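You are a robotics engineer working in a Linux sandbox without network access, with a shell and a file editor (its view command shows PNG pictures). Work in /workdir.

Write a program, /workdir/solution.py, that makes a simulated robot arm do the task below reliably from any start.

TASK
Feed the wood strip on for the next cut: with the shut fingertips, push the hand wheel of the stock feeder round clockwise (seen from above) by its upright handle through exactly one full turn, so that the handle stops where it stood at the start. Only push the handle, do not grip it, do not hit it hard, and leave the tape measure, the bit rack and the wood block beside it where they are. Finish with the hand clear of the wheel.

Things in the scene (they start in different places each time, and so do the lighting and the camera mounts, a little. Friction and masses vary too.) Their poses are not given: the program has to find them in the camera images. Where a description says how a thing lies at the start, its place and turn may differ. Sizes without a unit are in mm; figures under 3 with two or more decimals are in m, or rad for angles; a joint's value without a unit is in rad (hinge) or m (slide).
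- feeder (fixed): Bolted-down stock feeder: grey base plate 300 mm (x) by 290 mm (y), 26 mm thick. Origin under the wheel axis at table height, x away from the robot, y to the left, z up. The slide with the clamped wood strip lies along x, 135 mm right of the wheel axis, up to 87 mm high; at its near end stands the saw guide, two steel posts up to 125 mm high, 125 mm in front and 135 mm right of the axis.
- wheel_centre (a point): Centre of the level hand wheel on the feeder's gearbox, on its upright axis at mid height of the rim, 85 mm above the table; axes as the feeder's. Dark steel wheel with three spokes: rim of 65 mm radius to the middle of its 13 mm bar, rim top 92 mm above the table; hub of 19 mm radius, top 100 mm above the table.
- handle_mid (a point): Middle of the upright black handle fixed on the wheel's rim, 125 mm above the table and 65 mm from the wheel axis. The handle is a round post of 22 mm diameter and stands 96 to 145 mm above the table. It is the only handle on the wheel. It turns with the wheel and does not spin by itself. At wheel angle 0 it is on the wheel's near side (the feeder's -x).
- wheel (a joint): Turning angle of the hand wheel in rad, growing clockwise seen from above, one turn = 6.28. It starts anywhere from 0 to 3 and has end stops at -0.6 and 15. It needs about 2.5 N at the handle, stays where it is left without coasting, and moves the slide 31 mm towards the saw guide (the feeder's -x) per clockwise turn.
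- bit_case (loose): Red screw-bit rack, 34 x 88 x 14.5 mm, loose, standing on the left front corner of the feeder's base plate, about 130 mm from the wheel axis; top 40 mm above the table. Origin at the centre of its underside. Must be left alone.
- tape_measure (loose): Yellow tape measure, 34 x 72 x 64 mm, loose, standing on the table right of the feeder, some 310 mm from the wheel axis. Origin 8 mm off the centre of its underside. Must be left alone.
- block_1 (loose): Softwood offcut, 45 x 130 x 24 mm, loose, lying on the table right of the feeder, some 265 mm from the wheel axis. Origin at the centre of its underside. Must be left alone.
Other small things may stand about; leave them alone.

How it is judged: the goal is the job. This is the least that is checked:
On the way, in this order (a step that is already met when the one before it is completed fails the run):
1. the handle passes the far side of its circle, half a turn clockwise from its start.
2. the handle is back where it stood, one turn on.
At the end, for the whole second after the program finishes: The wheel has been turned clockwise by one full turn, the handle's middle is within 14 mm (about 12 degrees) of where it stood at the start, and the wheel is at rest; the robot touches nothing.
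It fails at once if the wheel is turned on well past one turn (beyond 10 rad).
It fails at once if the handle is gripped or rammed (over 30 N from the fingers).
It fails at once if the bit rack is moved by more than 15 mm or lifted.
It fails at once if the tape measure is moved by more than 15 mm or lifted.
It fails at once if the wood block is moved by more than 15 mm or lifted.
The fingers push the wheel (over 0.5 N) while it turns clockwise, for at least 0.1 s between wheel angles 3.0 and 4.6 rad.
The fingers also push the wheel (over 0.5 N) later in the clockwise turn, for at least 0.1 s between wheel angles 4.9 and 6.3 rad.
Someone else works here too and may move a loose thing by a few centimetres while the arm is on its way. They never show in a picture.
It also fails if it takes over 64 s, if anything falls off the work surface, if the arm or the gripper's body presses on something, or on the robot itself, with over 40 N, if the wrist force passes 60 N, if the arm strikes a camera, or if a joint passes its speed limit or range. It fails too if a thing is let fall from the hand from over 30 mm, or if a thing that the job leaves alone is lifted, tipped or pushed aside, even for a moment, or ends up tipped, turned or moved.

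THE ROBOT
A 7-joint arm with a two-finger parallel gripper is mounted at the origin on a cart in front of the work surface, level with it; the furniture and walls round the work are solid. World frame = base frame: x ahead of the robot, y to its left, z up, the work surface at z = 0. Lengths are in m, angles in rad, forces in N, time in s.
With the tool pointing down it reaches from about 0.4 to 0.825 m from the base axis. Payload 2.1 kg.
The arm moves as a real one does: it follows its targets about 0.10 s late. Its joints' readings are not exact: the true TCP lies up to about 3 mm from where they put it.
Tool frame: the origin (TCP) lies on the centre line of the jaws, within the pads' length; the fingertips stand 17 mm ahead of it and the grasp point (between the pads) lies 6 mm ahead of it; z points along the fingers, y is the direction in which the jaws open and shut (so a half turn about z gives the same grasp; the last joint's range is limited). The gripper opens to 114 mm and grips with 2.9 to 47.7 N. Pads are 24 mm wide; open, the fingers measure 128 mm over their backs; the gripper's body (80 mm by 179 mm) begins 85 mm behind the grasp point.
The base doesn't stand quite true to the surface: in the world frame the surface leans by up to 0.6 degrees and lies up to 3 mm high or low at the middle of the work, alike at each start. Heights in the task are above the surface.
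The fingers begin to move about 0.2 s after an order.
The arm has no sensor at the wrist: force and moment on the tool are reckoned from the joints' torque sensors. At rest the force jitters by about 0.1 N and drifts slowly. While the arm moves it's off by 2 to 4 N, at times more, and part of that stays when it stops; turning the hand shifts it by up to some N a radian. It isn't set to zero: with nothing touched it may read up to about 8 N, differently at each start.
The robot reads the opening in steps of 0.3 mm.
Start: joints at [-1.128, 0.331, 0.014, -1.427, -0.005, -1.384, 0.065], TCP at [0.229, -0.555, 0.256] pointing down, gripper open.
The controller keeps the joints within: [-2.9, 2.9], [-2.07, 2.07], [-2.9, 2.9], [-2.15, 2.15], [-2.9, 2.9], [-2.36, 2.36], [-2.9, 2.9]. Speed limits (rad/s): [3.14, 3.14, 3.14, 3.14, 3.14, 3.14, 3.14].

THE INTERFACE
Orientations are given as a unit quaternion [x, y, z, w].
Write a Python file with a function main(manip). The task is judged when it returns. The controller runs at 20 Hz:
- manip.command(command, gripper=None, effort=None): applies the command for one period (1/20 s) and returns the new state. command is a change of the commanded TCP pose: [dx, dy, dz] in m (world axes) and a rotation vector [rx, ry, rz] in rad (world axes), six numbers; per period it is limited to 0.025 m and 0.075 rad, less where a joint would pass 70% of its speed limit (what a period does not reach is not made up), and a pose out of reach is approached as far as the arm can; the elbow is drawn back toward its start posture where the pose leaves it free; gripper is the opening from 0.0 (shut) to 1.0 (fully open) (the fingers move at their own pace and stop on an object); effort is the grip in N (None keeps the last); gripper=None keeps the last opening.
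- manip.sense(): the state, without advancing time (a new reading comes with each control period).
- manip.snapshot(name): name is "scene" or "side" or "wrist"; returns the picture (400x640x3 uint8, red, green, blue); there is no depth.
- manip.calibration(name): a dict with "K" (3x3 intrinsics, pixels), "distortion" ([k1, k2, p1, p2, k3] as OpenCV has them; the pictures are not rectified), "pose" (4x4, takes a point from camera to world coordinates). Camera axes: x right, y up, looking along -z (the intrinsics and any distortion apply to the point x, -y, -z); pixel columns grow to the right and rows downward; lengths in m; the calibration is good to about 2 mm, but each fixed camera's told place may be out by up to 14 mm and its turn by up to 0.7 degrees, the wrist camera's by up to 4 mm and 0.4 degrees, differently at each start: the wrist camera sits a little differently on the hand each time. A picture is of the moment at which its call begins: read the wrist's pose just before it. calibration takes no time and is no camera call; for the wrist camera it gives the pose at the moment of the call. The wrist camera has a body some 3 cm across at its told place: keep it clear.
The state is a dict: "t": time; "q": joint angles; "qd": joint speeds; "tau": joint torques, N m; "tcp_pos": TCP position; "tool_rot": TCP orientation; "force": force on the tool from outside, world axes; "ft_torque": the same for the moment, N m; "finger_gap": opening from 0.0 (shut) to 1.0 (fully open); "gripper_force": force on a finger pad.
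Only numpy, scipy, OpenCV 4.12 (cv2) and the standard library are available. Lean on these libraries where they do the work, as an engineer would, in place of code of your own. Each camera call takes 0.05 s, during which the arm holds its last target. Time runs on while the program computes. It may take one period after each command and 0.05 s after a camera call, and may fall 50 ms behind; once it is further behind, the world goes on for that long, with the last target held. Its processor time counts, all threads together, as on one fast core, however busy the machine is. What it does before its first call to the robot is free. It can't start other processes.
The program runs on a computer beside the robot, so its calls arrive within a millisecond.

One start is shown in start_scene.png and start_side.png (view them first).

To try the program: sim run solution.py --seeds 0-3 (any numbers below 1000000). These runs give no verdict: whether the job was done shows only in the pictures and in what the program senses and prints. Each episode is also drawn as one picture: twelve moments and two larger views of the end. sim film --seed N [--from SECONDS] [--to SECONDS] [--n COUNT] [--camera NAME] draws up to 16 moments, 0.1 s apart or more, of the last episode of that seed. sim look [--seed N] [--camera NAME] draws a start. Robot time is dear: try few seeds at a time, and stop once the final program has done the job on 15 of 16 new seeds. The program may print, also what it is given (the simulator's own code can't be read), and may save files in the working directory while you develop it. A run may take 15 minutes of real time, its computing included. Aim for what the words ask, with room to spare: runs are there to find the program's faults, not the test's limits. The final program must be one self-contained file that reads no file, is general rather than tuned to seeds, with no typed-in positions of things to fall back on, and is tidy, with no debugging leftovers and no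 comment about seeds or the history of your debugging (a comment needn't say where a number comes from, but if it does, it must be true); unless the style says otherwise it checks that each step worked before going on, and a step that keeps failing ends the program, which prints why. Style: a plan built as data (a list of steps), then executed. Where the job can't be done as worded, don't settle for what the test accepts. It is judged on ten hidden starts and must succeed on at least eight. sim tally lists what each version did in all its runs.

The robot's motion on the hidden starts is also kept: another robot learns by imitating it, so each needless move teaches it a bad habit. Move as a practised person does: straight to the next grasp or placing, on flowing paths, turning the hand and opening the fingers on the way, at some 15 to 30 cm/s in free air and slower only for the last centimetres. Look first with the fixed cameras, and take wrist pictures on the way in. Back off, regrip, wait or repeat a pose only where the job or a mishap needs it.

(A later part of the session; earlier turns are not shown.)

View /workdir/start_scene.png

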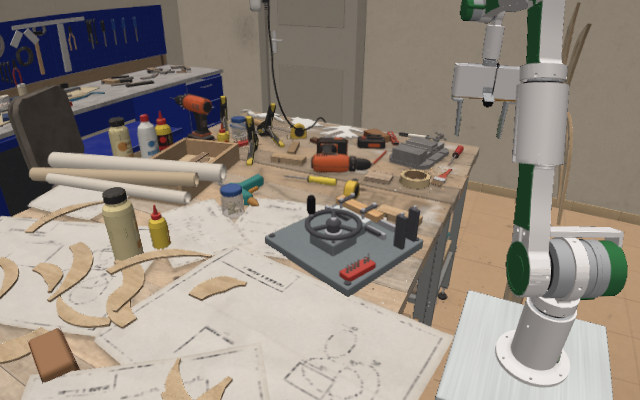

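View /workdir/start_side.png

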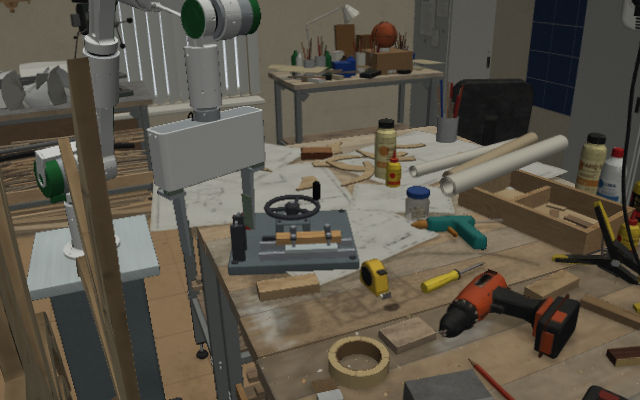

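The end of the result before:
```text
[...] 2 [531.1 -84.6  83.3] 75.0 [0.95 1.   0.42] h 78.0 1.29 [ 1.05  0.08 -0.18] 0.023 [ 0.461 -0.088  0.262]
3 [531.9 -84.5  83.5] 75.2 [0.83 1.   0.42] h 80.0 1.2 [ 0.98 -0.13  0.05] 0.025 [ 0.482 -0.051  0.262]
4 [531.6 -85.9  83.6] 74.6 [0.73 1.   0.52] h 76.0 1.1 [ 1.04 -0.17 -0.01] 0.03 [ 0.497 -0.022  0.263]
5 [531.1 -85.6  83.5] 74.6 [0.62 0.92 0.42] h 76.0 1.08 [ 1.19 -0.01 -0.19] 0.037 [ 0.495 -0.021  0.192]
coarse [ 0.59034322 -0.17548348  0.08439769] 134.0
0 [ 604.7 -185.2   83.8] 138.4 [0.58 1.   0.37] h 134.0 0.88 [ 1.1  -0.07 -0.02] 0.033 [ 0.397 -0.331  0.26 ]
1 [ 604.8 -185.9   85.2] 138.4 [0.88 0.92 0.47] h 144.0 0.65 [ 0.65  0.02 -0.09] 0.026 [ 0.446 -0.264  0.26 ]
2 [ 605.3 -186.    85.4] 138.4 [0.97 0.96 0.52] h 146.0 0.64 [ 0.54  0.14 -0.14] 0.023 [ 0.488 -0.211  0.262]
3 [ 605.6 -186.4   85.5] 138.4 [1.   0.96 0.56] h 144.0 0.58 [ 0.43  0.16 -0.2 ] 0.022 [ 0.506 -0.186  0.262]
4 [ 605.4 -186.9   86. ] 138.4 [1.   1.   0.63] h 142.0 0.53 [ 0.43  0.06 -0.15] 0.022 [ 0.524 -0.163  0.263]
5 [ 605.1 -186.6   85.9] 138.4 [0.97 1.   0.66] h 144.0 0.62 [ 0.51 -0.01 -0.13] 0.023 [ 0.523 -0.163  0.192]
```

```bash
cd /workdir; cat > solution.py <<'E'
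"""Push the stock feeder's hand wheel one full turn clockwise with the shut fingertips.

The fixed cameras find the wheel roughly and the wrist camera measures it on the way in.
The fingertips come down behind the handle and run round a circle a little wider than the
handle's, with the hand's heading fixed. A wrist picture near the end sets the place to stop.

Angles about the wheel axis are world bearings, so a clockwise turn makes them smaller.
"""
from dataclasses import dataclass

import cv2
import numpy as np
from scipy.interpolate import BPoly
from scipy.ndimage import gaussian_filter1d, maximum_filter
from scipy.optimize import least_squares
from scipy.spatial.transform import Rotation, Slerp

cv2.setNumThreads(1)

TURN = 2 * np.pi
UP = np.array([0.0, 0.0, 1.0])

# The wheel
RIM_RADIUS = 0.065
RIM_HEIGHT = 0.085
RIM_BAR = 0.0065                        # half widths of the rim's bar and of a spoke
SPOKE_BAR = 0.005
SPOKES = np.array([1, 3, 5]) * np.pi / 3  # angles from the handle
HANDLE_RADIUS = 0.011

# The robot
PERIOD = 0.05
LAG = 0.095                             # by which the arm follows its targets
MAX_STEP, MAX_TWIST = 0.024, 0.07       # per period
FINGER_BACK, FINGER_EDGE = 0.009, 0.012   # from the TCP to the sides of the shut fingers
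NEAREST_REACH = 0.395                   # at pushing height, with the hand upright
WRIST_TO_TCP = 0.32
WRIST_SWING = 2.4                       # share of the last joint's range that is used, rad

# The motion; heights are of the TCP above the middle of the rim
PUSH_RADIUS = 0.071                     # wider than the handle's, so friction cannot wedge it
PUSH_HEIGHT = 0.044
CLEAR_HEIGHT = 0.14
ENTRY_GAP = 0.010
FREE_SPEED, PUSH_SPEED, TOUCH_SPEED = 0.27, 0.12, 0.04
ACCELERATION = 0.6
FORCE_LIMIT = 16.0
TURN_TOLERANCE = 0.08
ATTEMPTS = 3


class StepFailed(Exception):
    """A step did not have the effect it should have."""


def unit(angle):
    """Level unit vector(s) with the given bearing(s)."""
    angle = np.asarray(angle, float)
    return np.stack([np.cos(angle), np.sin(angle), np.zeros_like(angle)], axis=-1)


def bearing(vector):
    return np.arctan2(vector[1], vector[0])


def wrap(angle):
    return (angle + np.pi) % TURN - np.pi


def ease(share):
    share = np.clip(share, 0.0, 1.0)
    return share * share * (3 - 2 * share)


# ---------------------------------------------------------------------------- seeing

@dataclass
class Wheel:
    centre: np.ndarray
    angle: float                        # bearing of the handle from the axis


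class View:
    """One picture, whose log brightness can be read at world points."""

    def __init__(self, manip, camera):
        calibration = manip.calibration(camera)
        red, green, blue = cv2.split(manip.snapshot(camera))
        self.shade = np.log(cv2.max(cv2.max(red, green), blue).astype(np.float32) + 8)
        pose = np.asarray(calibration["pose"])
        self.eye = pose[:3, 3]
        self.axes = pose[:3, :3] * [1, -1, -1]
        self.intrinsics = np.asarray(calibration["K"], float)
        self.distortion = np.asarray(calibration["distortion"], float)

    def _read(self, columns, rows):
        return cv2.remap(self.shade, columns, rows, cv2.INTER_LINEAR,
                         borderMode=cv2.BORDER_REPLICATE)

    def at(self, points):
        """Log brightness at an (m, n, 3) array of points."""
        local = (points.reshape(-1, 3) - self.eye) @ self.axes
        pixels = cv2.projectPoints(local, np.zeros(3), np.zeros(3),
                                   self.intrinsics, self.distortion)[0]
        return self._read(pixels.reshape(*points.shape[:2], 2).astype(np.float32), None)

    def from_above(self, corner, cell, shape):
        """Log brightness on a level grid, with rows along x and columns along y."""
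        to_camera = self.axes.T @ np.column_stack([[0, cell, 0], [cell, 0, 0], corner - self.eye])
        return self._read(*cv2.initUndistortRectifyMap(
            self.intrinsics, self.distortion, np.linalg.inv(to_camera), np.eye(3),
            shape[::-1], cv2.CV_32FC1))


def rim_scores(view, middle, half_size, cell):
    """Grid of possible wheel centres, and how far a dark ring shows round each (up to 1)."""
    inner = np.ceil(np.asarray(half_size) / cell).astype(int)
    margin = int(1.5 * RIM_RADIUS / cell)
    rows, columns = 2 * inner + 1
    corner = middle - cell * np.append(inner + margin, 0)
    shade = view.from_above(corner, cell, (rows + 2 * margin, columns + 2 * margin))

    def shifted(offset):
        i, j = margin + np.rint(offset[:2] / cell).astype(int)
        return shade[i:i + rows, j:j + columns]

    sight = view.eye - middle
    directions = unit(np.linspace(0, TURN, 40, endpoint=False))
    score = np.zeros((rows, columns), np.float32)
    for out in directions:
        beside = RIM_BAR * np.hypot(1, sight @ out / sight[2]) + 0.004
        flanks = np.minimum(shifted(out * (RIM_RADIUS - beside)), shifted(out * (RIM_RADIUS + beside)))
        score += np.clip((flanks - shifted(out * RIM_RADIUS)) / 0.25, -0.4, 1.0)
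    cells = np.moveaxis(np.mgrid[:rows, :columns, :1], 0, -1)[:, :, 0]
    return corner + cell * (cells + [margin, margin, 0]), score / len(directions)


def handle_scores(view, centre, angles):
    """How much like a black post the picture is above the rim at each angle."""
    feet = centre + RIM_RADIUS * unit(angles)
    across = unit(np.arctan2(*(feet - view.eye)[:, 1::-1].T) + np.pi / 2)[:, None]
    posts = feet[:, None] + np.linspace(0.025, 0.052, 6)[:, None] * UP

    def shade(offsets):
        return np.mean([view.at(posts + offset * across) for offset in offsets], axis=(0, 2))

    core = shade([-0.005, 0.0, 0.005])
    return (shade([-0.017, 0.017]) + np.median(core)) / 2 - core


def bar_offsets(view, points, across, reach):
    """Offset from each point to the middle of a dark bar, and that bar's contrast.

    `across` is one half width of the bar; offsets and reach are in half widths."""
    fine = 12
    steps = int(reach * fine)
    offsets = np.arange(-steps - fine, steps + fine + 1) / fine
    profile = view.at(points[:, None] + offsets[:, None] * across[:, None])
    slope = 5 * gaussian_filter1d(profile, 2.0, axis=1, order=1)
    falling, rising = -slope[:, :-2 * fine], slope[:, 2 * fine:]
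    contrast = np.minimum(falling, rising) + (falling + rising) / 4
    return (contrast.argmax(axis=1) - steps) / fine, contrast.max(axis=1)


def fit_wheel(view, centre, angle):
    """Fit rim and spokes to a close picture; None if too little of them agrees with it."""
    on_spoke = np.arange(84) >= 60
    angles = np.append(np.linspace(0.3, TURN - 0.3, 60), np.repeat(SPOKES, 8))
    radii = np.append(np.full(60, RIM_RADIUS), np.tile(np.linspace(0.028, 0.052, 8), 3))
    for reach in (1.8, 0.8, 0.5):
        points = centre + radii[:, None] * unit(angle + angles)
        normals = unit(angle + angles + on_spoke * np.pi / 2)
        rays = points - view.eye
        slant = np.sum(rays * normals, axis=1) / rays[:, 2]
        widths = np.where(on_spoke, SPOKE_BAR, RIM_BAR) * np.hypot(1, slant)
        offsets, contrast = bar_offsets(view, points, normals * widths[:, None], reach)
        seen = contrast > 0.04
        # Unknowns in mm: shift of the centre, and turn measured along the rim.
        # The last row holds the height loosely to the known one.
        model = np.column_stack([normals[:, :2], -slant, on_spoke * radii / RIM_RADIUS])
        matrix = np.vstack([model[seen], [0, 0, 0.1, 0]])
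        wanted = 1000 * np.append((offsets * widths)[seen], 0.1 * (RIM_HEIGHT - centre[2]))
        fit = least_squares(lambda x: matrix @ x - wanted, np.zeros(4), jac=lambda x: matrix.copy(),
                            loss="soft_l1" if reach > 1 else "cauchy", f_scale=reach, max_nfev=12)
        centre = centre + fit.x[:3] / 1000
        angle = angle + fit.x[3] / 1000 / RIM_RADIUS
    agrees = seen.copy()
    agrees[seen] = np.abs(fit.fun[:-1]) < 1.0
    if agrees[~on_spoke].mean() < 0.5 or agrees[on_spoke].mean() < 0.5:
        return None
    return Wheel(centre, angle)


def measure_wheel(view, near):
    """The wheel in a wrist picture, its centre within 5 cm of `near`; None if not seen."""
    centres, score = rim_scores(view, near, (0.051, 0.051), 0.003)
    centre = centres.reshape(-1, 3)[score.argmax()]
    angles = np.linspace(0, TURN, 180, endpoint=False)
    ring = view.at(centre + np.linspace(0.03, 0.05, 6)[:, None, None] * unit(angles))
    folded = ring.reshape(-1, 60).mean(axis=0)
    spoke = angles[gaussian_filter1d(folded, 2.0, mode="wrap").argmin()]
    wheel = fit_wheel(view, centre, spoke - SPOKES[0])
    if wheel is None:
        return None
    places = wheel.angle + np.arange(3) * TURN / 3
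    blackness = handle_scores(view, wheel.centre, places)
    if blackness.max() < 0.15:
        return None
    return Wheel(wheel.centre, wrap(places[blackness.argmax()]))


def search_wheel(views):
    """The wheel, roughly, from the fixed cameras; None if not seen within the arm's reach."""
    cell, disagreement = 0.003, 0.04
    reach_middle, reach_half_size = np.array([0.6, 0.0, RIM_HEIGHT]), (0.25, 0.4)
    maps = [rim_scores(view, reach_middle, reach_half_size, cell) for view in views]
    centres = maps[0][0].reshape(-1, 3)
    joint = sum(maximum_filter(score, 2 * int(disagreement / cell) + 1) for _, score in maps)
    close = np.abs(centres - centres[joint.argmax()]).max(axis=1) <= disagreement

    # Intersect the lines of sight with each other and with the rim's plane.
    rows, sides = [UP[None] / 0.003], [[RIM_HEIGHT / 0.003]]
    angles = np.linspace(0, TURN, 180, endpoint=False)
    blackness = np.zeros(len(angles))
    for view, (_, score) in zip(views, maps):
        score = score.ravel()[close]
        if score.max() < 0.35:
            continue
        centre = centres[close][score.argmax()]
        distance = np.linalg.norm(centre - view.eye)
        sight = (centre - view.eye) / distance
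        rows.append((np.eye(3) - np.outer(sight, sight)) / np.hypot(0.008, 0.007 * distance))
        sides.append(rows[-1] @ centre)
        blackness += handle_scores(view, centre, angles)
    if blackness.max() < 0.3:
        return None
    centre = np.linalg.lstsq(np.vstack(rows), np.concatenate(sides), rcond=None)[0]
    return Wheel(centre, angles[blackness.argmax()])


# ---------------------------------------------------------------------------- moving

class Path:
    """A dense line of TCP positions, and how far along it the target has come."""

    def __init__(self, points):
        self.done = 0.0
        self._set(points)

    def _set(self, points):
        self.points = points
        self.marks = np.append(0, np.cumsum(np.linalg.norm(np.diff(points, axis=0), axis=1)))
        self.length = self.marks[-1]

    @property
    def left(self):
        return self.length - self.done

    def here(self):
        return np.array([np.interp(self.done, self.marks, axis) for axis in self.points.T])

    def merge_into(self, points, within):
        """Change over smoothly to another line of as many points, `within` m from here on."""
        self._set(self.points + ease((self.marks - self.done) / within)[:, None] * (points - self.points))


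def curve(*controls):
    """Points along the Bezier curve with these control points."""
    return BPoly(np.array(controls)[:, None], [0, 1])(np.linspace(0, 1, 400))


class Arm:
    """Follows paths with the fingers shut, trimming out the arm's slow tracking error."""

    def __init__(self, manip):
        self.manip = manip
        self.state = manip.sense()
        self.target = np.array(self.state["tcp_pos"], float)
        self.rotation = Rotation.from_quat(self.state["tool_rot"])
        self.speed = 0.0
        self._sent = self.target.copy()
        self._trim = np.zeros(3)
        self._history = [(self.state["t"], *self.target)]

    def _command(self, target, rotation):
        self._history.append((self.manip.sense()["t"] + 1e-6, *self.target))
        step = target + self._trim - self._sent
        step *= MAX_STEP / max(np.linalg.norm(step), MAX_STEP)
        twist = (rotation * self.rotation.inv()).as_rotvec()
        twist *= MAX_TWIST / max(np.linalg.norm(twist), MAX_TWIST)
        self.state = self.manip.command(np.append(step, twist), gripper=0.0)
        self._sent += step
        self.target = self._sent - self._trim
        self.rotation = Rotation.from_rotvec(twist) * self.rotation
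        self._history = self._history[-10:] + [(self.state["t"], *self.target)]
        times, *axes = np.transpose(self._history)
        error = [np.interp(self.state["t"] - LAG, times, axis) for axis in axes] - self.state["tcp_pos"]
        self._trim = np.clip(self._trim + 0.08 * error, -0.012, 0.012)
        return np.linalg.norm(error)

    def follow(self, path, speed, end_speed=0.0, braking=0.3, rotation=None, looks=(), guard=0.0):
        """Run along a path, which the caller may change on the way.

        Yields (wrist view, TCP position) whenever the distance left falls below one of
        `looks`. The hand turns to `rotation` over the first part of the path. Over the last
        `guard` metres a rise in force stops the arm."""
        rotation = self.rotation if rotation is None else rotation
        turning = Slerp([0, 1], Rotation.concatenate([self.rotation, rotation]))
        turn_length = 0.75 * path.length
        looks = sorted(looks)
        free_force, owed = np.array(self.state["force"]), 0.0
        while path.left > 1e-6:
            self.speed = min(self.speed + ACCELERATION * PERIOD, speed,
                             np.sqrt(end_speed ** 2 + 2 * braking * path.left))
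            stride = self.speed * PERIOD
            look = bool(looks) and path.left - stride <= looks[-1]
            # A picture holds the target for a period: half is made up before it, half after.
            path.done = min(path.done + stride * (1 + owed + 0.5 * look), path.length)
            owed = 0.5 * look
            error = self._command(path.here(), turning(ease(path.done / turn_length)))
            force = np.linalg.norm(self.state["force"] - free_force)
            if path.left > guard:
                free_force += 0.3 * (self.state["force"] - free_force)
            elif guard and force > FORCE_LIMIT:
                raise StepFailed(f"the fingers met a force of {force:.0f} N")
            if error > 0.025:
                raise StepFailed(f"the arm is {1000 * error:.0f} mm off its path")
            if look:
                looks.pop()
                yield View(self.manip, "wrist"), np.array(self.state["tcp_pos"])
        self.speed = end_speed

    def settle(self):
        """Hold the target until the arm has caught up with it."""
        self.speed = 0.0
        for _ in range(2):
            self._command(self.target, self.rotation)


# ---------------------------------------------------------------------------- the job

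class Job:
    """The steps of the plan, and what they know about the wheel."""

    def __init__(self, manip):
        self.manip = manip
        self.arm = Arm(manip)
        self.wheel = None
        self.measured = False           # whether the wrist camera has seen the wheel yet
        self.to_go = TURN               # clockwise turn still wanted
        self.lead = 0.0                 # angle by which the touching fingers trail the handle

    def _note(self, view):
        """Update the wheel and the turn still wanted from a wrist picture, if it shows them."""
        wheel = measure_wheel(view, self.wheel.centre)
        if wheel is None:
            return False
        if self.measured:
            # The handle is only ever pushed forward, so only a slight change counts as backward.
            self.to_go -= (self.wheel.angle - wheel.angle + 0.15) % TURN - 0.15
        self.wheel, self.measured = wheel, True
        return True

    def _hand_pose(self):
        """Hand rotation that sets a flat side of the fingers to the handle, and the lead.

        The camera is put over the wheel if the wrist allows, or else over the handle."""
        outward = bearing(self.wheel.centre)
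        for heading, half_width in ((np.pi, FINGER_BACK), (-np.pi / 2, FINGER_EDGE), (0.0, FINGER_BACK)):
            heading += self.wheel.angle - self.to_go
            if abs(wrap(heading - outward)) < WRIST_SWING:
                break
        shortfall = NEAREST_REACH - (np.linalg.norm(self.wheel.centre[:2]) - PUSH_RADIUS)
        lean = Rotation.from_rotvec(max(shortfall, 0.0) / WRIST_TO_TCP * unit(outward + np.pi / 2))
        lead = np.arcsin((HANDLE_RADIUS + half_width) / PUSH_RADIUS)
        return lean * Rotation.from_euler("xz", [np.pi, heading]), lead

    def _way_in(self, start):
        """Level flight, then down behind the handle, curving into the pushing circle."""
        angle = self.wheel.angle + self.lead + ENTRY_GAP / PUSH_RADIUS
        entry = self.wheel.centre + PUSH_RADIUS * unit(angle) + PUSH_HEIGHT * UP
        behind = entry + 0.014 * unit(angle + np.pi / 2)
        above = np.append(behind[:2], max(start[2], self.wheel.centre[2] + CLEAR_HEIGHT) + 0.02)
        return curve(start, (start + above) / 2, above, above, (above + behind) / 2, behind, entry)

    def _way_out(self):
        """Back from the handle and up."""
        start = self.arm.target
        behind = start + 0.012 * unit(bearing(start - self.wheel.centre) + np.pi / 2)
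        return curve(start, behind, np.append(behind[:2], self.wheel.centre[2] + CLEAR_HEIGHT))

    def find_wheel(self):
        if self.measured:
            return
        self.wheel = search_wheel([View(self.manip, camera) for camera in ("scene", "side")])
        if self.wheel is None:
            raise StepFailed("the fixed cameras do not show the wheel and its handle")

    def reach_behind_handle(self):
        start, aimed_at = self.arm.target, self.wheel.angle
        rotation, self.lead = self._hand_pose()
        path = Path(self._way_in(start))
        commit = 0.10                   # the fingertips are still well above the handle here
        for view, _ in self.arm.follow(path, FREE_SPEED, TOUCH_SPEED, rotation=rotation,
                                       looks=(0.20, commit), guard=commit):
            if self._note(view):
                if abs(wrap(self.wheel.angle - aimed_at)) > 0.5:
                    raise StepFailed("the handle is not where the hand was heading")
                path.merge_into(self._way_in(start), max(path.left - 0.06, 0.02))
            if path.left <= commit and not self.measured:
                raise StepFailed("the wrist camera does not show the wheel")
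            if path.left <= commit and self.arm.state["finger_gap"] > 0.05:
                raise StepFailed("the fingers have not shut")

    def push_round(self):
        axis = self.wheel.centre + PUSH_HEIGHT * UP
        first = bearing(self.arm.target - axis)
        sweep = wrap(first - self.wheel.angle) - self.lead + self.to_go
        spare = 0.3
        path = Path(axis + PUSH_RADIUS * unit(first - np.linspace(0, sweep + spare, 600)))
        whole = path.length

        # Meet the handle gently, then speed up.
        path.length = min(ENTRY_GAP + 0.008, sweep * PUSH_RADIUS / 2)
        for _ in self.arm.follow(path, TOUCH_SPEED, TOUCH_SPEED, guard=whole):
            pass
        path.length = sweep * PUSH_RADIUS
        looks = [left for left in (0.11, 0.018) if left < path.left]
        for view, tcp in self.arm.follow(path, PUSH_SPEED, braking=0.12, looks=looks, guard=whole):
            if not self._note(view):
                continue
            lead = wrap(bearing(tcp - axis) - self.wheel.angle)
            if abs(lead - self.lead) > 0.25:
                raise StepFailed("the handle has not come along with the fingers")
            if self.to_go < 0.6:
                path.length = np.clip((sweep + self.lead - lead) * PUSH_RADIUS, path.done, whole)
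                short = wrap(first - sweep - lead - (self.wheel.angle - self.to_go))
                path.length = np.clip((sweep + short) * PUSH_RADIUS, path.done, whole)
        self.arm.settle()

    def lift_clear(self):
        for _ in self.arm.follow(Path(self._way_out()), FREE_SPEED, braking=ACCELERATION):
            pass
        self.arm.settle()

    def check_turn(self):
        if not any(self._note(View(self.manip, "wrist")) for _ in range(3)):
            raise StepFailed("the wrist camera does not show the wheel")
        if abs(self.to_go) > TURN_TOLERANCE:
            raise StepFailed(f"the wheel has turned {np.degrees(TURN - self.to_go):.0f} degrees")

    def recover(self):
        """Get clear and look again; says whether pushing on can still do the job."""
        self.arm.speed = 0.0
        if self.wheel is None:
            return True
        if self.arm.target[2] < self.wheel.centre[2] + CLEAR_HEIGHT - 0.01:
            self.lift_clear()
        else:
            self.arm.settle()
        seen = self._note(View(self.manip, "wrist"))
        return not self.measured or (seen and self.to_go > TURN_TOLERANCE)


PLAN = [
    ("find the wheel", Job.find_wheel),
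    ("reach in behind the handle", Job.reach_behind_handle),
    ("push the handle round", Job.push_round),
    ("lift the hand clear", Job.lift_clear),
    ("check the turn", Job.check_turn),
]


def main(manip):
    job = Job(manip)
    for _ in range(ATTEMPTS):
        try:
            for name, step in PLAN:
                step(job)
        except StepFailed as failure:
            print(f"Could not {name}: {failure}.")
            if not job.recover():
                break
        else:
            print(f"Done: the wheel has turned {np.degrees(TURN - job.to_go):.1f} degrees.")
            return
    print(f"Stopping, with {np.degrees(job.to_go):.0f} degrees of the turn left as last seen.")
E
sed -i '/path.length = np.clip((sweep + self.lead - lead)/d' solution.py
cat > mkdev.sh <<'E'
cat solution.py > dev.py; cat >> dev.py <<'F'
import pickle,time
_main=main
class Spy:
    def __init__(s,m): s.m=m;s.log=[];s.pics=[]
    def sense(s): return s.m.sense()
    def calibration(s,n): return s.m.calibration(n)
    def snapshot(s,n):
        st=s.m.sense();c=s.m.calibration(n);im=s.m.snapshot(n);s.pics.append((n,im,c,st));return im
    def command(s,c,**k):
        st=s.m.command(c,**k);s.log.append((np.array(c),st));return st
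_note=Job._note
def note(self,view):
    t=time.process_time();r=_note(self,view)
    print('t %.2f'%self.arm.state['t'],r,(self.wheel.centre*1e3).round(1),'ang %.1f togo %.1f'%(np.degrees(self.wheel.angle),np.degrees(self.to_go)),'lead %.1f/%.1f'%(np.degrees(wrap(bearing(self.arm.state['tcp_pos']-self.wheel.centre)-self.wheel.angle)),np.degrees(self.lead)),'cpu %.3f'%(time.process_time()-t))
    NOTES.append(self.wheel);return r
NOTES=[];Job._note=note
def main(m):
    s=Spy(m)
    try:_main(s)
    finally:
        pickle.dump(dict(log=s.log,pics=s.pics,notes=[(w.centre,w.angle) for w in NOTES]),open('/workdir/d/r_%d.pkl'%time.time_ns(),'wb'))
F
E
cat > t5.py <<'E'
from solution import *
import pickle,glob,time
class M:
    def __init__(s,im,c):s.i=im;s.c=c
    def calibration(s,n):return s.c
    def snapshot(s,n):return s.i
for f in sorted(glob.glob('d/[pq]_*.pkl')):
    D=pickle.load(open(f,'rb'));t=time.time()
    w=search_wheel([View(M(*D[n]),n) for n in('scene','side')]);print(w.centre.round(3),np.degrees(w.angle).round(),round(time.time()-t,3))
    for im,c,s in D.get('w',[]):
        t=time.time();m=measure_wheel(View(M(im,c),''),w.centre);print('   ',m and ((m.centre*1e3).round(1),np.degrees(m.angle).round(1)),round(time.time()-t,3))
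# clearance of the way in
j=Job.__new__(Job);worst=1
for cx,cy in((.45,-.07),(.6,-.19),(.55,.1)):
  for a in np.arange(-.5,3.7,.2):
    j.wheel=Wheel(np.array([cx,cy,.085]),a);j.to_go=TURN;_,j.lead=j._hand_pose();p=Path(j._way_in(np.array([.229,-.555,.256])))
    h=j.wheel.centre+.065*unit(a);d=np.linalg.norm((p.points-h)[:,:2],axis=1)-.022;dz=p.points[:,2]-.017-.145
    cl=np.hypot(np.maximum(d,0),np.maximum(dz,0));k=np.searchsorted(p.marks,p.length-.1);k2=np.searchsorted(p.marks,p.length-.2)
    print(round(a,1),'%.4f %.4f'%(cl.min(),cl[dz>-.01].min()),(p.points[k]-p.points[-1]).round(3),(p.points[k2]-p.points[-1]).round(3),round(p.length,2)) if abs(a*10%8-3)<.5 else 0
E
python3 t5.py
```

```text
[ 0.518 -0.123  0.084] 16.0 0.114
[ 0.502 -0.097  0.084] 2.0 0.034
[ 0.587 -0.105  0.084] 134.0 0.042
[ 0.448 -0.068  0.085] 12.0 0.026
[ 0.534 -0.099  0.084] 170.0 0.029
[ 0.603 -0.115  0.085] 168.0 0.033
[ 0.54  -0.041  0.085] 104.0 0.028
[0.543 0.087 0.085] 356.0 0.037
[ 0.591 -0.162  0.085] 160.0 0.08
    (array([ 600.5, -168.1,   80.4]), np.float64(163.3)) 0.017
    (array([ 599.3, -169.8,   83.7]), np.float64(163.2)) 0.016
    (array([ 599.5, -169.8,   83.1]), np.float64(163.3)) 0.018
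    (array([ 599.5, -169.8,   83. ]), np.float64(163.3)) 0.017
    (array([ 599.5, -169.9,   83. ]), np.float64(163.4)) 0.016
    (array([ 599.3, -170. ,   83. ]), np.float64(163.3)) 0.016
[ 0.511 -0.022  0.085] 164.0 0.043
    None 0.019
    (array([502.1,  -7.4,  85.2]), np.float64(164.6)) 0.018
    (array([502.2,  -7.3,  85.9]), np.float64(164.7)) 0.017
    (array([502.4,  -7.3,  85.8]), np.float64(164.7)) 0.014
    (array([502.2,  -7.8,  86.1]), np.float64(164.6)) 0.02
    (array([502.3,  -7.6,  86.1]), np.float64(164.6)) 0.028
[ 0.522 -0.081  0.085] 76.0 0.035
    None 0.019
    (array([528.5, -84.1,  82.6]), np.float64(-165.3)) 0.02
    (array([531.1, -84.6,  83.3]), np.float64(75.0)) 0.018
    (array([532. , -84.4,  83.4]), np.float64(75.1)) 0.017
    (array([531.5, -86. ,  83.4]), np.float64(74.6)) 0.016
    (array([531. , -85.7,  83.5]), np.float64(74.7)) 0.019
[ 0.59  -0.175  0.084] 134.0 0.039
    (array([ 604.4, -185.5,   84.1]), np.float64(138.4)) 0.025
    (array([ 604.6, -186. ,   85.4]), np.float64(138.3)) 0.019
    (array([ 605.2, -186. ,   85.4]), np.float64(138.3)) 0.021
    (array([ 605.6, -186.3,   85.2]), np.float64(138.4)) 0.022
    (array([ 605.4, -186.9,   85.7]), np.float64(138.4)) 0.03
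    (array([ 605.1, -186.4,   85.9]), np.float64(138.3)) 0.04
-0.5 0.0102 0.0187 [-0.008 -0.     0.094] [-0.053 -0.077  0.132] 0.67
0.3 0.0102 0.0188 [-0.016 -0.005  0.094] [-0.055 -0.085  0.131] 0.7
1.1 0.0074 0.0160 [-0.019 -0.014  0.094] [-0.051 -0.098  0.131] 0.69
1.9 0.0074 0.0162 [-0.014 -0.023  0.094] [-0.04  -0.108  0.132] 0.65
2.7 0.0074 0.0162 [-0.004 -0.027  0.094] [-0.031 -0.11   0.133] 0.59
3.5 0.0074 0.0161 [ 0.004 -0.021  0.094] [-0.029 -0.102  0.134] 0.56
-0.5 0.0102 0.0187 [-0.012  0.003  0.094] [-0.079 -0.054  0.132] 0.68
0.3 0.0102 0.0188 [-0.021 -0.002  0.094] [-0.083 -0.065  0.131] 0.69
1.1 0.0074 0.0161 [-0.023 -0.011  0.094] [-0.08  -0.08   0.132] 0.66
1.9 0.0074 0.0162 [-0.018 -0.02   0.094] [-0.072 -0.091  0.133] 0.61
2.7 0.0074 0.0162 [-0.009 -0.023  0.094] [-0.065 -0.09   0.134] 0.56
3.5 0.0074 0.0161 [ 0.    -0.018  0.095] [-0.064 -0.078  0.134] 0.55
-0.5 0.0102 0.0186 [-0.01  -0.004  0.093] [-0.056 -0.082  0.128] 0.86
0.3 0.0102 0.0187 [-0.019 -0.009  0.092] [-0.06  -0.089  0.128] 0.89
1.1 0.0074 0.0160 [-0.021 -0.017  0.092] [-0.057 -0.1    0.128] 0.88
1.9 0.0074 0.0162 [-0.016 -0.027  0.092] [-0.049 -0.112  0.129] 0.84
2.7 0.0074 0.0163 [-0.007 -0.03   0.092] [-0.039 -0.113  0.13 ] 0.78
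3.5 0.0074 0.0162 [ 0.002 -0.025  0.093] [-0.036 -0.107  0.13 ] 0.75
```

```bash
cd /workdir; sh mkdev.sh; sim run dev.py --seeds 8,11 || sim run dev.py --seeds 10-11
```

```text
seed 8: ran (10.0 s)
  peaks (forces smoothed over 0.04 s; joint_speed as a share of its limit): {'wrist_N': 8.16, 'joint_speed': 0.24}
  printed:
    t 1.95 True [502.1  -7.1  85.2] ang 164.6 togo 360.0 lead 70.8/16.4 cpu 0.024
    t 2.35 True [502.5  -6.6  85.2] ang 164.6 togo 360.0 lead 53.0/16.4 cpu 0.020
    t 6.25 False [502.5  -6.6  85.2] ang 164.6 togo 360.0 lead 110.0/16.4 cpu 0.031
    t 7.10 True [502.2  -6.9  86.1] ang -177.1 togo 18.3 lead 15.0/16.4 cpu 0.019
    t 8.50 True [502.3  -7.5  86.4] ang 158.7 togo -5.9 lead 31.2/16.4 cpu 0.016
    Could not check the turn: the wheel has turned 366 degrees.
    t 8.65 True [502.3  -7.6  86.5] ang 158.7 togo -5.9 lead 30.6/16.4 cpu 0.024
    Stopping, with -6 degrees of the turn left as last seen.
seed 11: ran (12.4 s)
  peaks (forces smoothed over 0.04 s; joint_speed as a share of its limit): {'wrist_N': 11.71, 'joint_speed': 0.34}
  printed:
    t 2.15 True [528.  -78.8  85.1] ang 75.0 togo 360.0 lead 133.2/16.4 cpu 0.024
    t 2.55 True [530.2 -77.8  81.9] ang 74.8 togo 359.8 lead 61.9/16.4 cpu 0.020
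    Could not push the handle round: the fingers met a force of 16 N.
    t 6.80 True [528.5 -79.7  83.4] ang -156.3 togo 128.7 lead 31.3/16.4 cpu 0.024
    t 6.90 True [528.4 -79.8  83.5] ang -156.2 togo 128.8 lead 31.0/16.4 cpu 0.012
    t 7.15 True [528.8 -80.3  83. ] ang -156.1 togo 128.9 lead 33.2/16.4 cpu 0.020
    t 8.70 False [528.8 -80.3  83. ] ang -156.1 togo 128.9 lead -17.3/16.4 cpu 0.015
    t 9.55 True [530.1 -79.4  83.2] ang 97.0 togo 22.0 lead 12.9/16.4 cpu 0.020
    t 11.05 True [529.2 -79.6  82.9] ang 71.0 togo -4.0 lead 25.5/16.4 cpu 0.016
    Done: the wheel has turned 364.0 degrees.
seed 8 drawn, picture: /workdir/pics/film_14_8.png
seed 11 drawn, picture: /workdir/pics/film_14_11.png
2 run
```

```bash
cd /workdir; cat > a.py <<'E'
import pickle,glob,sys,cv2,numpy as np
np.set_printoptions(precision=1,suppress=True,linewidth=160)
n=int(sys.argv[1]);fs=sorted(glob.glob('d/r_*.pkl'))[-n:];rows=[]
for f in fs:
    D=pickle.load(open(f,'rb'));c,a=D['notes'][1];print(f,np.degrees(a));F0=None;last=None
    for k,(cmd,s) in enumerate(D['log']):
        p=s['tcp_pos']-c;ph=np.arctan2(p[1],p[0]);u=np.array([np.cos(ph),np.sin(ph),0]);t=np.array([u[1],-u[0],0])
        v=0 if last is None else np.linalg.norm(s['tcp_pos']-last['tcp_pos'])/(s['t']-last['t']);last=s
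        if p[2]>.075 and F0 is None: continue
        if F0 is None:F0=s['force']
        F=s['force']-F0
        if len(sys.argv)>2 and k%2==0: print('%.2f ph %.1f r %.1f z %.1f v %.0f Fr %.1f Ft %.1f Fz %.1f'%(s['t'],np.degrees(a-ph)%360,np.hypot(*p[:2])*1e3,p[2]*1e3,v*1e3,F@u,F@t,F[2]))
    ims=[p[1] for p in D['pics'] if p[0]=='wrist'][1:5]
    rows.append(np.hstack([cv2.resize(i,None,fx=.75,fy=.75) for i in ims+[ims[0]*0]*(4-len(ims))]))
cv2.imwrite('t.png',np.vstack(rows)[...,::-1])
E
python3 a.py 2 v
```

View /workdir/t.png

```text
d/r_1799215903433092247.pkl 164.61418816817445
2.85 ph 329.4 r 70.7 z 62.7 v 134 Fr 3.0 Ft 0.8 Fz -1.3
2.95 ph 331.2 r 70.9 z 51.7 v 105 Fr 1.3 Ft 0.1 Fz -0.4
3.05 ph 333.4 r 71.6 z 44.9 v 60 Fr 0.6 Ft -0.0 Fz -0.7
3.15 ph 335.8 r 71.7 z 43.3 v 33 Fr 1.6 Ft 1.2 Fz -0.4
3.25 ph 338.9 r 71.7 z 43.0 v 41 Fr 0.5 Ft -0.9 Fz -1.2
3.35 ph 342.5 r 71.9 z 42.5 v 46 Fr 0.8 Ft 0.4 Fz -2.2
3.45 ph 343.0 r 72.2 z 42.3 v 9 Fr 1.5 Ft -0.8 Fz -0.9
3.55 ph 345.9 r 72.4 z 42.1 v 63 Fr 1.2 Ft -4.5 Fz -1.9
3.65 ph 354.7 r 71.0 z 42.3 v 123 Fr -1.1 Ft -3.1 Fz -3.4
3.75 ph 5.0 r 69.9 z 42.9 v 130 Fr -1.8 Ft -5.6 Fz -4.7
3.85 ph 15.3 r 70.6 z 43.5 v 124 Fr -1.4 Ft -3.2 Fz -1.2
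3.95 ph 25.2 r 73.3 z 43.1 v 142 Fr 0.4 Ft -3.5 Fz -1.2
4.05 ph 37.4 r 75.9 z 43.1 v 178 Fr 5.0 Ft -2.8 Fz -2.3
4.15 ph 47.6 r 77.9 z 43.3 v 135 Fr 1.6 Ft -5.0 Fz -2.2
4.25 ph 56.6 r 76.6 z 43.3 v 117 Fr 3.2 Ft -5.2 Fz -3.3
4.35 ph 65.9 r 75.1 z 43.4 v 122 Fr 1.3 Ft -5.0 Fz -4.3
4.45 ph 75.5 r 73.7 z 43.6 v 127 Fr 0.9 Ft -4.3 Fz -3.4
4.55 ph 85.6 r 72.6 z 44.3 v 129 Fr 1.4 Ft -7.8 Fz -2.3
4.65 ph 95.7 r 72.0 z 44.8 v 127 Fr -0.5 Ft -6.1 Fz -0.8
4.75 ph 105.5 r 72.9 z 45.2 v 128 Fr 2.1 Ft -6.6 Fz -2.4
4.85 ph 114.6 r 73.0 z 45.2 v 118 Fr 1.5 Ft -6.0 Fz -2.1
4.95 ph 124.4 r 72.3 z 45.0 v 121 Fr 1.4 Ft -7.3 Fz 0.6
5.05 ph 134.5 r 71.2 z 44.7 v 128 Fr -0.9 Ft -5.8 Fz 0.0
5.15 ph 144.5 r 70.6 z 44.4 v 122 Fr -0.4 Ft -4.9 Fz -0.1
5.25 ph 154.2 r 70.2 z 44.1 v 119 Fr -0.7 Ft -5.7 Fz -0.4
5.35 ph 163.7 r 70.1 z 43.8 v 115 Fr -3.7 Ft -4.3 Fz -1.2
5.45 ph 173.1 r 69.9 z 43.6 v 114 Fr -4.0 Ft -6.3 Fz -0.4
5.55 ph 181.9 r 71.3 z 43.6 v 109 Fr -4.9 Ft -7.1 Fz -1.7
5.65 ph 190.6 r 70.9 z 43.2 v 110 Fr -6.2 Ft -5.0 Fz 0.8
5.75 ph 199.3 r 69.7 z 43.2 v 106 Fr -7.5 Ft -4.8 Fz -0.1
5.85 ph 207.9 r 68.6 z 43.1 v 103 Fr -7.1 Ft -5.1 Fz -1.3
5.95 ph 217.0 r 75.4 z 44.3 v 152 Fr -1.1 Ft -6.9 Fz 0.2
6.05 ph 229.4 r 76.5 z 44.8 v 157 Fr 1.3 Ft -1.0 Fz -2.4
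6.15 ph 240.1 r 75.6 z 44.9 v 139 Fr 0.9 Ft -2.7 Fz -2.5
6.25 ph 250.0 r 73.9 z 44.8 v 129 Fr -1.5 Ft -4.1 Fz 0.2
6.40 ph 263.1 r 72.3 z 44.6 v 79 Fr -1.7 Ft -5.9 Fz -3.2
6.50 ph 273.9 r 71.8 z 44.5 v 128 Fr -1.4 Ft -4.2 Fz -2.0
6.60 ph 284.1 r 73.0 z 44.4 v 137 Fr 0.8 Ft -2.2 Fz -2.5
6.70 ph 293.2 r 77.4 z 43.6 v 130 Fr -0.2 Ft -1.0 Fz -2.5
6.80 ph 300.5 r 79.1 z 43.5 v 96 Fr 2.9 Ft -2.7 Fz -2.6
6.90 ph 310.5 r 77.3 z 43.5 v 138 Fr 1.0 Ft -2.3 Fz -2.2
7.00 ph 319.2 r 75.6 z 43.5 v 109 Fr 6.6 Ft -1.0 Fz 1.3
7.10 ph 326.6 r 74.4 z 43.5 v 92 Fr 6.5 Ft -0.6 Fz 1.4
7.25 ph 335.1 r 72.8 z 43.4 v 53 Fr 5.8 Ft -3.7 Fz -1.0
7.35 ph 340.2 r 71.8 z 43.4 v 62 Fr 7.0 Ft -3.6 Fz 0.8
7.45 ph 343.9 r 70.6 z 43.3 v 44 Fr 5.0 Ft -2.7 Fz -0.6
7.55 ph 346.7 r 70.1 z 43.3 v 32 Fr 5.4 Ft -2.5 Fz 0.1
7.65 ph 348.2 r 69.9 z 43.3 v 12 Fr 4.1 Ft -0.7 Fz 0.2
7.75 ph 348.2 r 69.9 z 43.4 v 2 Fr 3.6 Ft 0.3 Fz -1.4
7.85 ph 347.4 r 65.8 z 47.7 v 73 Fr 1.8 Ft 1.2 Fz -2.6
7.95 ph 344.6 r 67.0 z 58.6 v 138 Fr 0.5 Ft 1.5 Fz -2.6
8.05 ph 339.2 r 68.1 z 75.5 v 194 Fr 1.2 Ft 0.1 Fz -3.0
8.15 ph 335.9 r 69.3 z 97.6 v 231 Fr 1.2 Ft 0.1 Fz -2.6
8.25 ph 334.3 r 69.9 z 118.3 v 195 Fr 1.7 Ft 2.4 Fz -4.3
8.35 ph 333.9 r 70.4 z 132.8 v 129 Fr -0.6 Ft 1.2 Fz -2.5
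8.45 ph 333.9 r 71.4 z 139.8 v 48 Fr 1.3 Ft 2.2 Fz -1.9
8.60 ph 334.4 r 72.7 z 140.4 v 8 Fr 2.0 Ft 0.6 Fz -1.6
d/r_1799215908844215562.pkl 74.83030552241215
2.95 ph 328.6 r 72.6 z 75.0 v 162 Fr 0.0 Ft 0.0 Fz 0.0
3.05 ph 330.1 r 72.0 z 61.2 v 132 Fr -0.8 Ft -0.1 Fz -1.0
3.15 ph 331.8 r 70.9 z 50.4 v 103 Fr -1.4 Ft -0.1 Fz -0.8
3.25 ph 332.7 r 70.4 z 43.1 v 64 Fr -2.1 Ft -0.6 Fz -2.4
3.35 ph 334.0 r 69.8 z 41.6 v 39 Fr -0.9 Ft -0.7 Fz -2.1
3.45 ph 340.1 r 69.3 z 42.4 v 75 Fr -0.5 Ft 1.0 Fz -0.9
3.55 ph 344.9 r 70.0 z 43.1 v 44 Fr -2.3 Ft -1.6 Fz -1.2
3.65 ph 345.3 r 69.9 z 43.0 v 22 Fr -1.0 Ft -3.1 Fz 0.4
3.75 ph 349.5 r 69.4 z 43.1 v 62 Fr -0.6 Ft -2.7 Fz -1.6
3.85 ph 357.4 r 68.4 z 43.1 v 108 Fr -1.7 Ft -4.3 Fz -1.3
3.95 ph 7.8 r 67.0 z 43.1 v 123 Fr -1.7 Ft -4.5 Fz -0.7
4.05 ph 18.3 r 66.4 z 43.0 v 127 Fr -4.8 Ft -4.0 Fz -1.7
4.15 ph 27.7 r 74.1 z 44.1 v 144 Fr -2.3 Ft 1.3 Fz -1.6
4.25 ph 34.9 r 80.0 z 45.3 v 79 Fr 1.1 Ft -3.0 Fz -2.3
4.35 ph 42.6 r 79.7 z 45.2 v 123 Fr 4.4 Ft -1.5 Fz -1.7
4.45 ph 52.4 r 79.3 z 45.2 v 135 Fr 7.5 Ft -2.5 Fz -2.5
4.55 ph 62.3 r 78.7 z 45.2 v 139 Fr 9.3 Ft -1.6 Fz -4.5
4.65 ph 73.2 r 76.2 z 45.4 v 154 Fr 8.8 Ft -2.8 Fz -3.5
4.75 ph 84.5 r 75.0 z 45.3 v 148 Fr 6.9 Ft -4.1 Fz -4.5
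4.85 ph 95.3 r 73.7 z 45.0 v 137 Fr 3.3 Ft -2.8 Fz 2.2
4.95 ph 106.0 r 72.3 z 44.1 v 140 Fr 3.5 Ft -3.5 Fz 0.1
5.05 ph 117.1 r 70.8 z 43.1 v 137 Fr 2.5 Ft -3.8 Fz 0.9
5.15 ph 127.5 r 70.1 z 42.3 v 127 Fr 0.9 Ft -4.5 Fz -0.6
5.25 ph 137.4 r 70.7 z 42.2 v 120 Fr 0.7 Ft -4.4 Fz -0.7
5.35 ph 146.7 r 72.1 z 42.8 v 114 Fr 1.2 Ft -2.7 Fz -1.8
5.45 ph 155.5 r 72.2 z 43.3 v 109 Fr 1.8 Ft -4.2 Fz -2.0
5.55 ph 164.3 r 72.1 z 43.7 v 112 Fr -0.8 Ft -5.0 Fz -1.8
5.65 ph 173.2 r 72.5 z 44.2 v 112 Fr -2.2 Ft -6.8 Fz -1.7
5.75 ph 182.1 r 71.6 z 44.3 v 112 Fr -2.2 Ft -7.5 Fz -2.0
5.85 ph 191.0 r 69.7 z 44.4 v 111 Fr -3.0 Ft -8.2 Fz -3.7
5.95 ph 199.9 r 67.5 z 44.5 v 108 Fr -7.0 Ft -9.9 Fz -5.1
6.05 ph 207.4 r 65.8 z 44.9 v 71 Fr -8.6 Ft -5.2 Fz -5.7
6.15 ph 207.7 r 73.2 z 47.3 v 107 Fr 0.4 Ft -2.2 Fz -0.7
6.25 ph 208.5 r 80.9 z 55.6 v 126 Fr 1.5 Ft -0.1 Fz -4.5
6.35 ph 204.4 r 79.7 z 72.8 v 197 Fr 1.5 Ft -2.1 Fz -3.8
6.45 ph 202.9 r 75.9 z 95.1 v 234 Fr 1.7 Ft -0.6 Fz -2.7
6.55 ph 201.4 r 75.7 z 116.1 v 197 Fr 0.9 Ft 0.5 Fz -2.1
6.65 ph 200.8 r 75.6 z 130.8 v 130 Fr 0.5 Ft 0.9 Fz -2.8
6.75 ph 200.1 r 73.7 z 138.3 v 60 Fr 1.4 Ft -0.4 Fz -3.3
6.90 ph 200.3 r 70.7 z 140.2 v 21 Fr 0.6 Ft -1.3 Fz -4.4
7.05 ph 199.5 r 70.2 z 144.5 v 41 Fr -0.4 Ft 0.3 Fz -2.8
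7.15 ph 197.6 r 70.8 z 149.5 v 46 Fr 1.0 Ft -0.2 Fz -0.1
7.30 ph 192.9 r 71.6 z 133.8 v 143 Fr 1.3 Ft -0.8 Fz 1.9
7.40 ph 193.6 r 72.6 z 112.2 v 219 Fr 1.0 Ft -1.7 Fz 0.1
7.50 ph 194.7 r 73.5 z 92.2 v 195 Fr 0.8 Ft -1.2 Fz -1.2
7.60 ph 196.2 r 73.7 z 75.2 v 162 Fr 1.6 Ft -2.6 Fz -1.7
7.70 ph 198.2 r 73.6 z 61.6 v 130 Fr 0.7 Ft -1.3 Fz -0.5
7.80 ph 201.4 r 73.6 z 51.1 v 107 Fr 1.3 Ft -4.0 Fz -2.6
7.90 ph 205.9 r 74.1 z 45.1 v 78 Fr 0.3 Ft -1.3 Fz -0.7
8.00 ph 207.7 r 73.5 z 43.3 v 16 Fr 1.7 Ft -2.9 Fz -1.3
8.10 ph 209.3 r 74.0 z 44.0 v 33 Fr -1.3 Ft -7.0 Fz -2.7
8.20 ph 213.3 r 73.5 z 44.4 v 51 Fr -1.2 Ft -6.4 Fz -3.5
8.30 ph 216.3 r 75.8 z 44.9 v 37 Fr 1.5 Ft -7.2 Fz -1.8
8.40 ph 220.0 r 77.2 z 45.1 v 56 Fr 0.6 Ft -4.7 Fz -1.9
8.50 ph 226.4 r 77.4 z 45.1 v 112 Fr 0.2 Ft -6.2 Fz -2.9
8.60 ph 236.0 r 75.3 z 45.1 v 133 Fr 0.4 Ft -6.2 Fz -1.9
8.70 ph 246.4 r 72.4 z 45.1 v 137 Fr -1.2 Ft -6.4 Fz -3.0
8.85 ph 261.0 r 71.5 z 45.3 v 87 Fr -2.6 Ft -7.1 Fz -0.4
8.95 ph 271.4 r 74.1 z 44.9 v 152 Fr -1.1 Ft -4.6 Fz -2.1
9.05 ph 281.7 r 78.8 z 43.7 v 133 Fr -0.3 Ft -5.2 Fz -0.2
9.15 ph 290.0 r 77.3 z 43.6 v 122 Fr 2.4 Ft -4.7 Fz -0.0
9.25 ph 301.2 r 75.2 z 43.7 v 159 Fr 1.6 Ft -5.1 Fz -4.2
9.35 ph 311.1 r 73.9 z 44.4 v 111 Fr 1.7 Ft -3.2 Fz -3.3
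9.45 ph 318.0 r 72.9 z 44.5 v 90 Fr 3.9 Ft -3.7 Fz -3.6
9.55 ph 324.5 r 71.9 z 44.6 v 80 Fr 3.4 Ft -4.2 Fz -4.9
9.70 ph 332.9 r 70.0 z 45.3 v 56 Fr 4.2 Ft -4.0 Fz -2.2
9.80 ph 338.8 r 68.9 z 45.6 v 66 Fr 2.7 Ft -3.3 Fz -2.6
9.90 ph 343.0 r 67.8 z 46.0 v 47 Fr 1.8 Ft -6.1 Fz -1.4
10.00 ph 346.0 r 66.7 z 46.3 v 34 Fr 2.8 Ft -5.2 Fz -2.9
10.10 ph 347.8 r 66.0 z 46.3 v 18 Fr 3.7 Ft -3.9 Fz -0.8
10.20 ph 348.2 r 65.6 z 46.2 v 4 Fr 1.9 Ft -2.4 Fz 0.9
10.30 ph 348.1 r 65.3 z 46.3 v 4 Fr 1.6 Ft -1.3 Fz 0.3
10.40 ph 347.4 r 63.8 z 49.4 v 54 Fr 0.2 Ft 0.8 Fz -3.8
10.50 ph 341.8 r 62.9 z 58.7 v 135 Fr -1.3 Ft 2.6 Fz -3.2
10.60 ph 335.8 r 65.8 z 74.4 v 186 Fr -1.4 Ft 2.5 Fz -4.2
10.70 ph 335.5 r 68.4 z 96.9 v 234 Fr -2.6 Ft 1.8 Fz -2.3
10.80 ph 336.2 r 68.8 z 117.9 v 197 Fr -1.7 Ft 1.3 Fz -3.1
10.90 ph 336.8 r 69.0 z 132.5 v 130 Fr -2.0 Ft -0.3 Fz -3.3
11.00 ph 337.3 r 69.6 z 139.8 v 51 Fr -2.4 Ft 0.6 Fz -1.8
```

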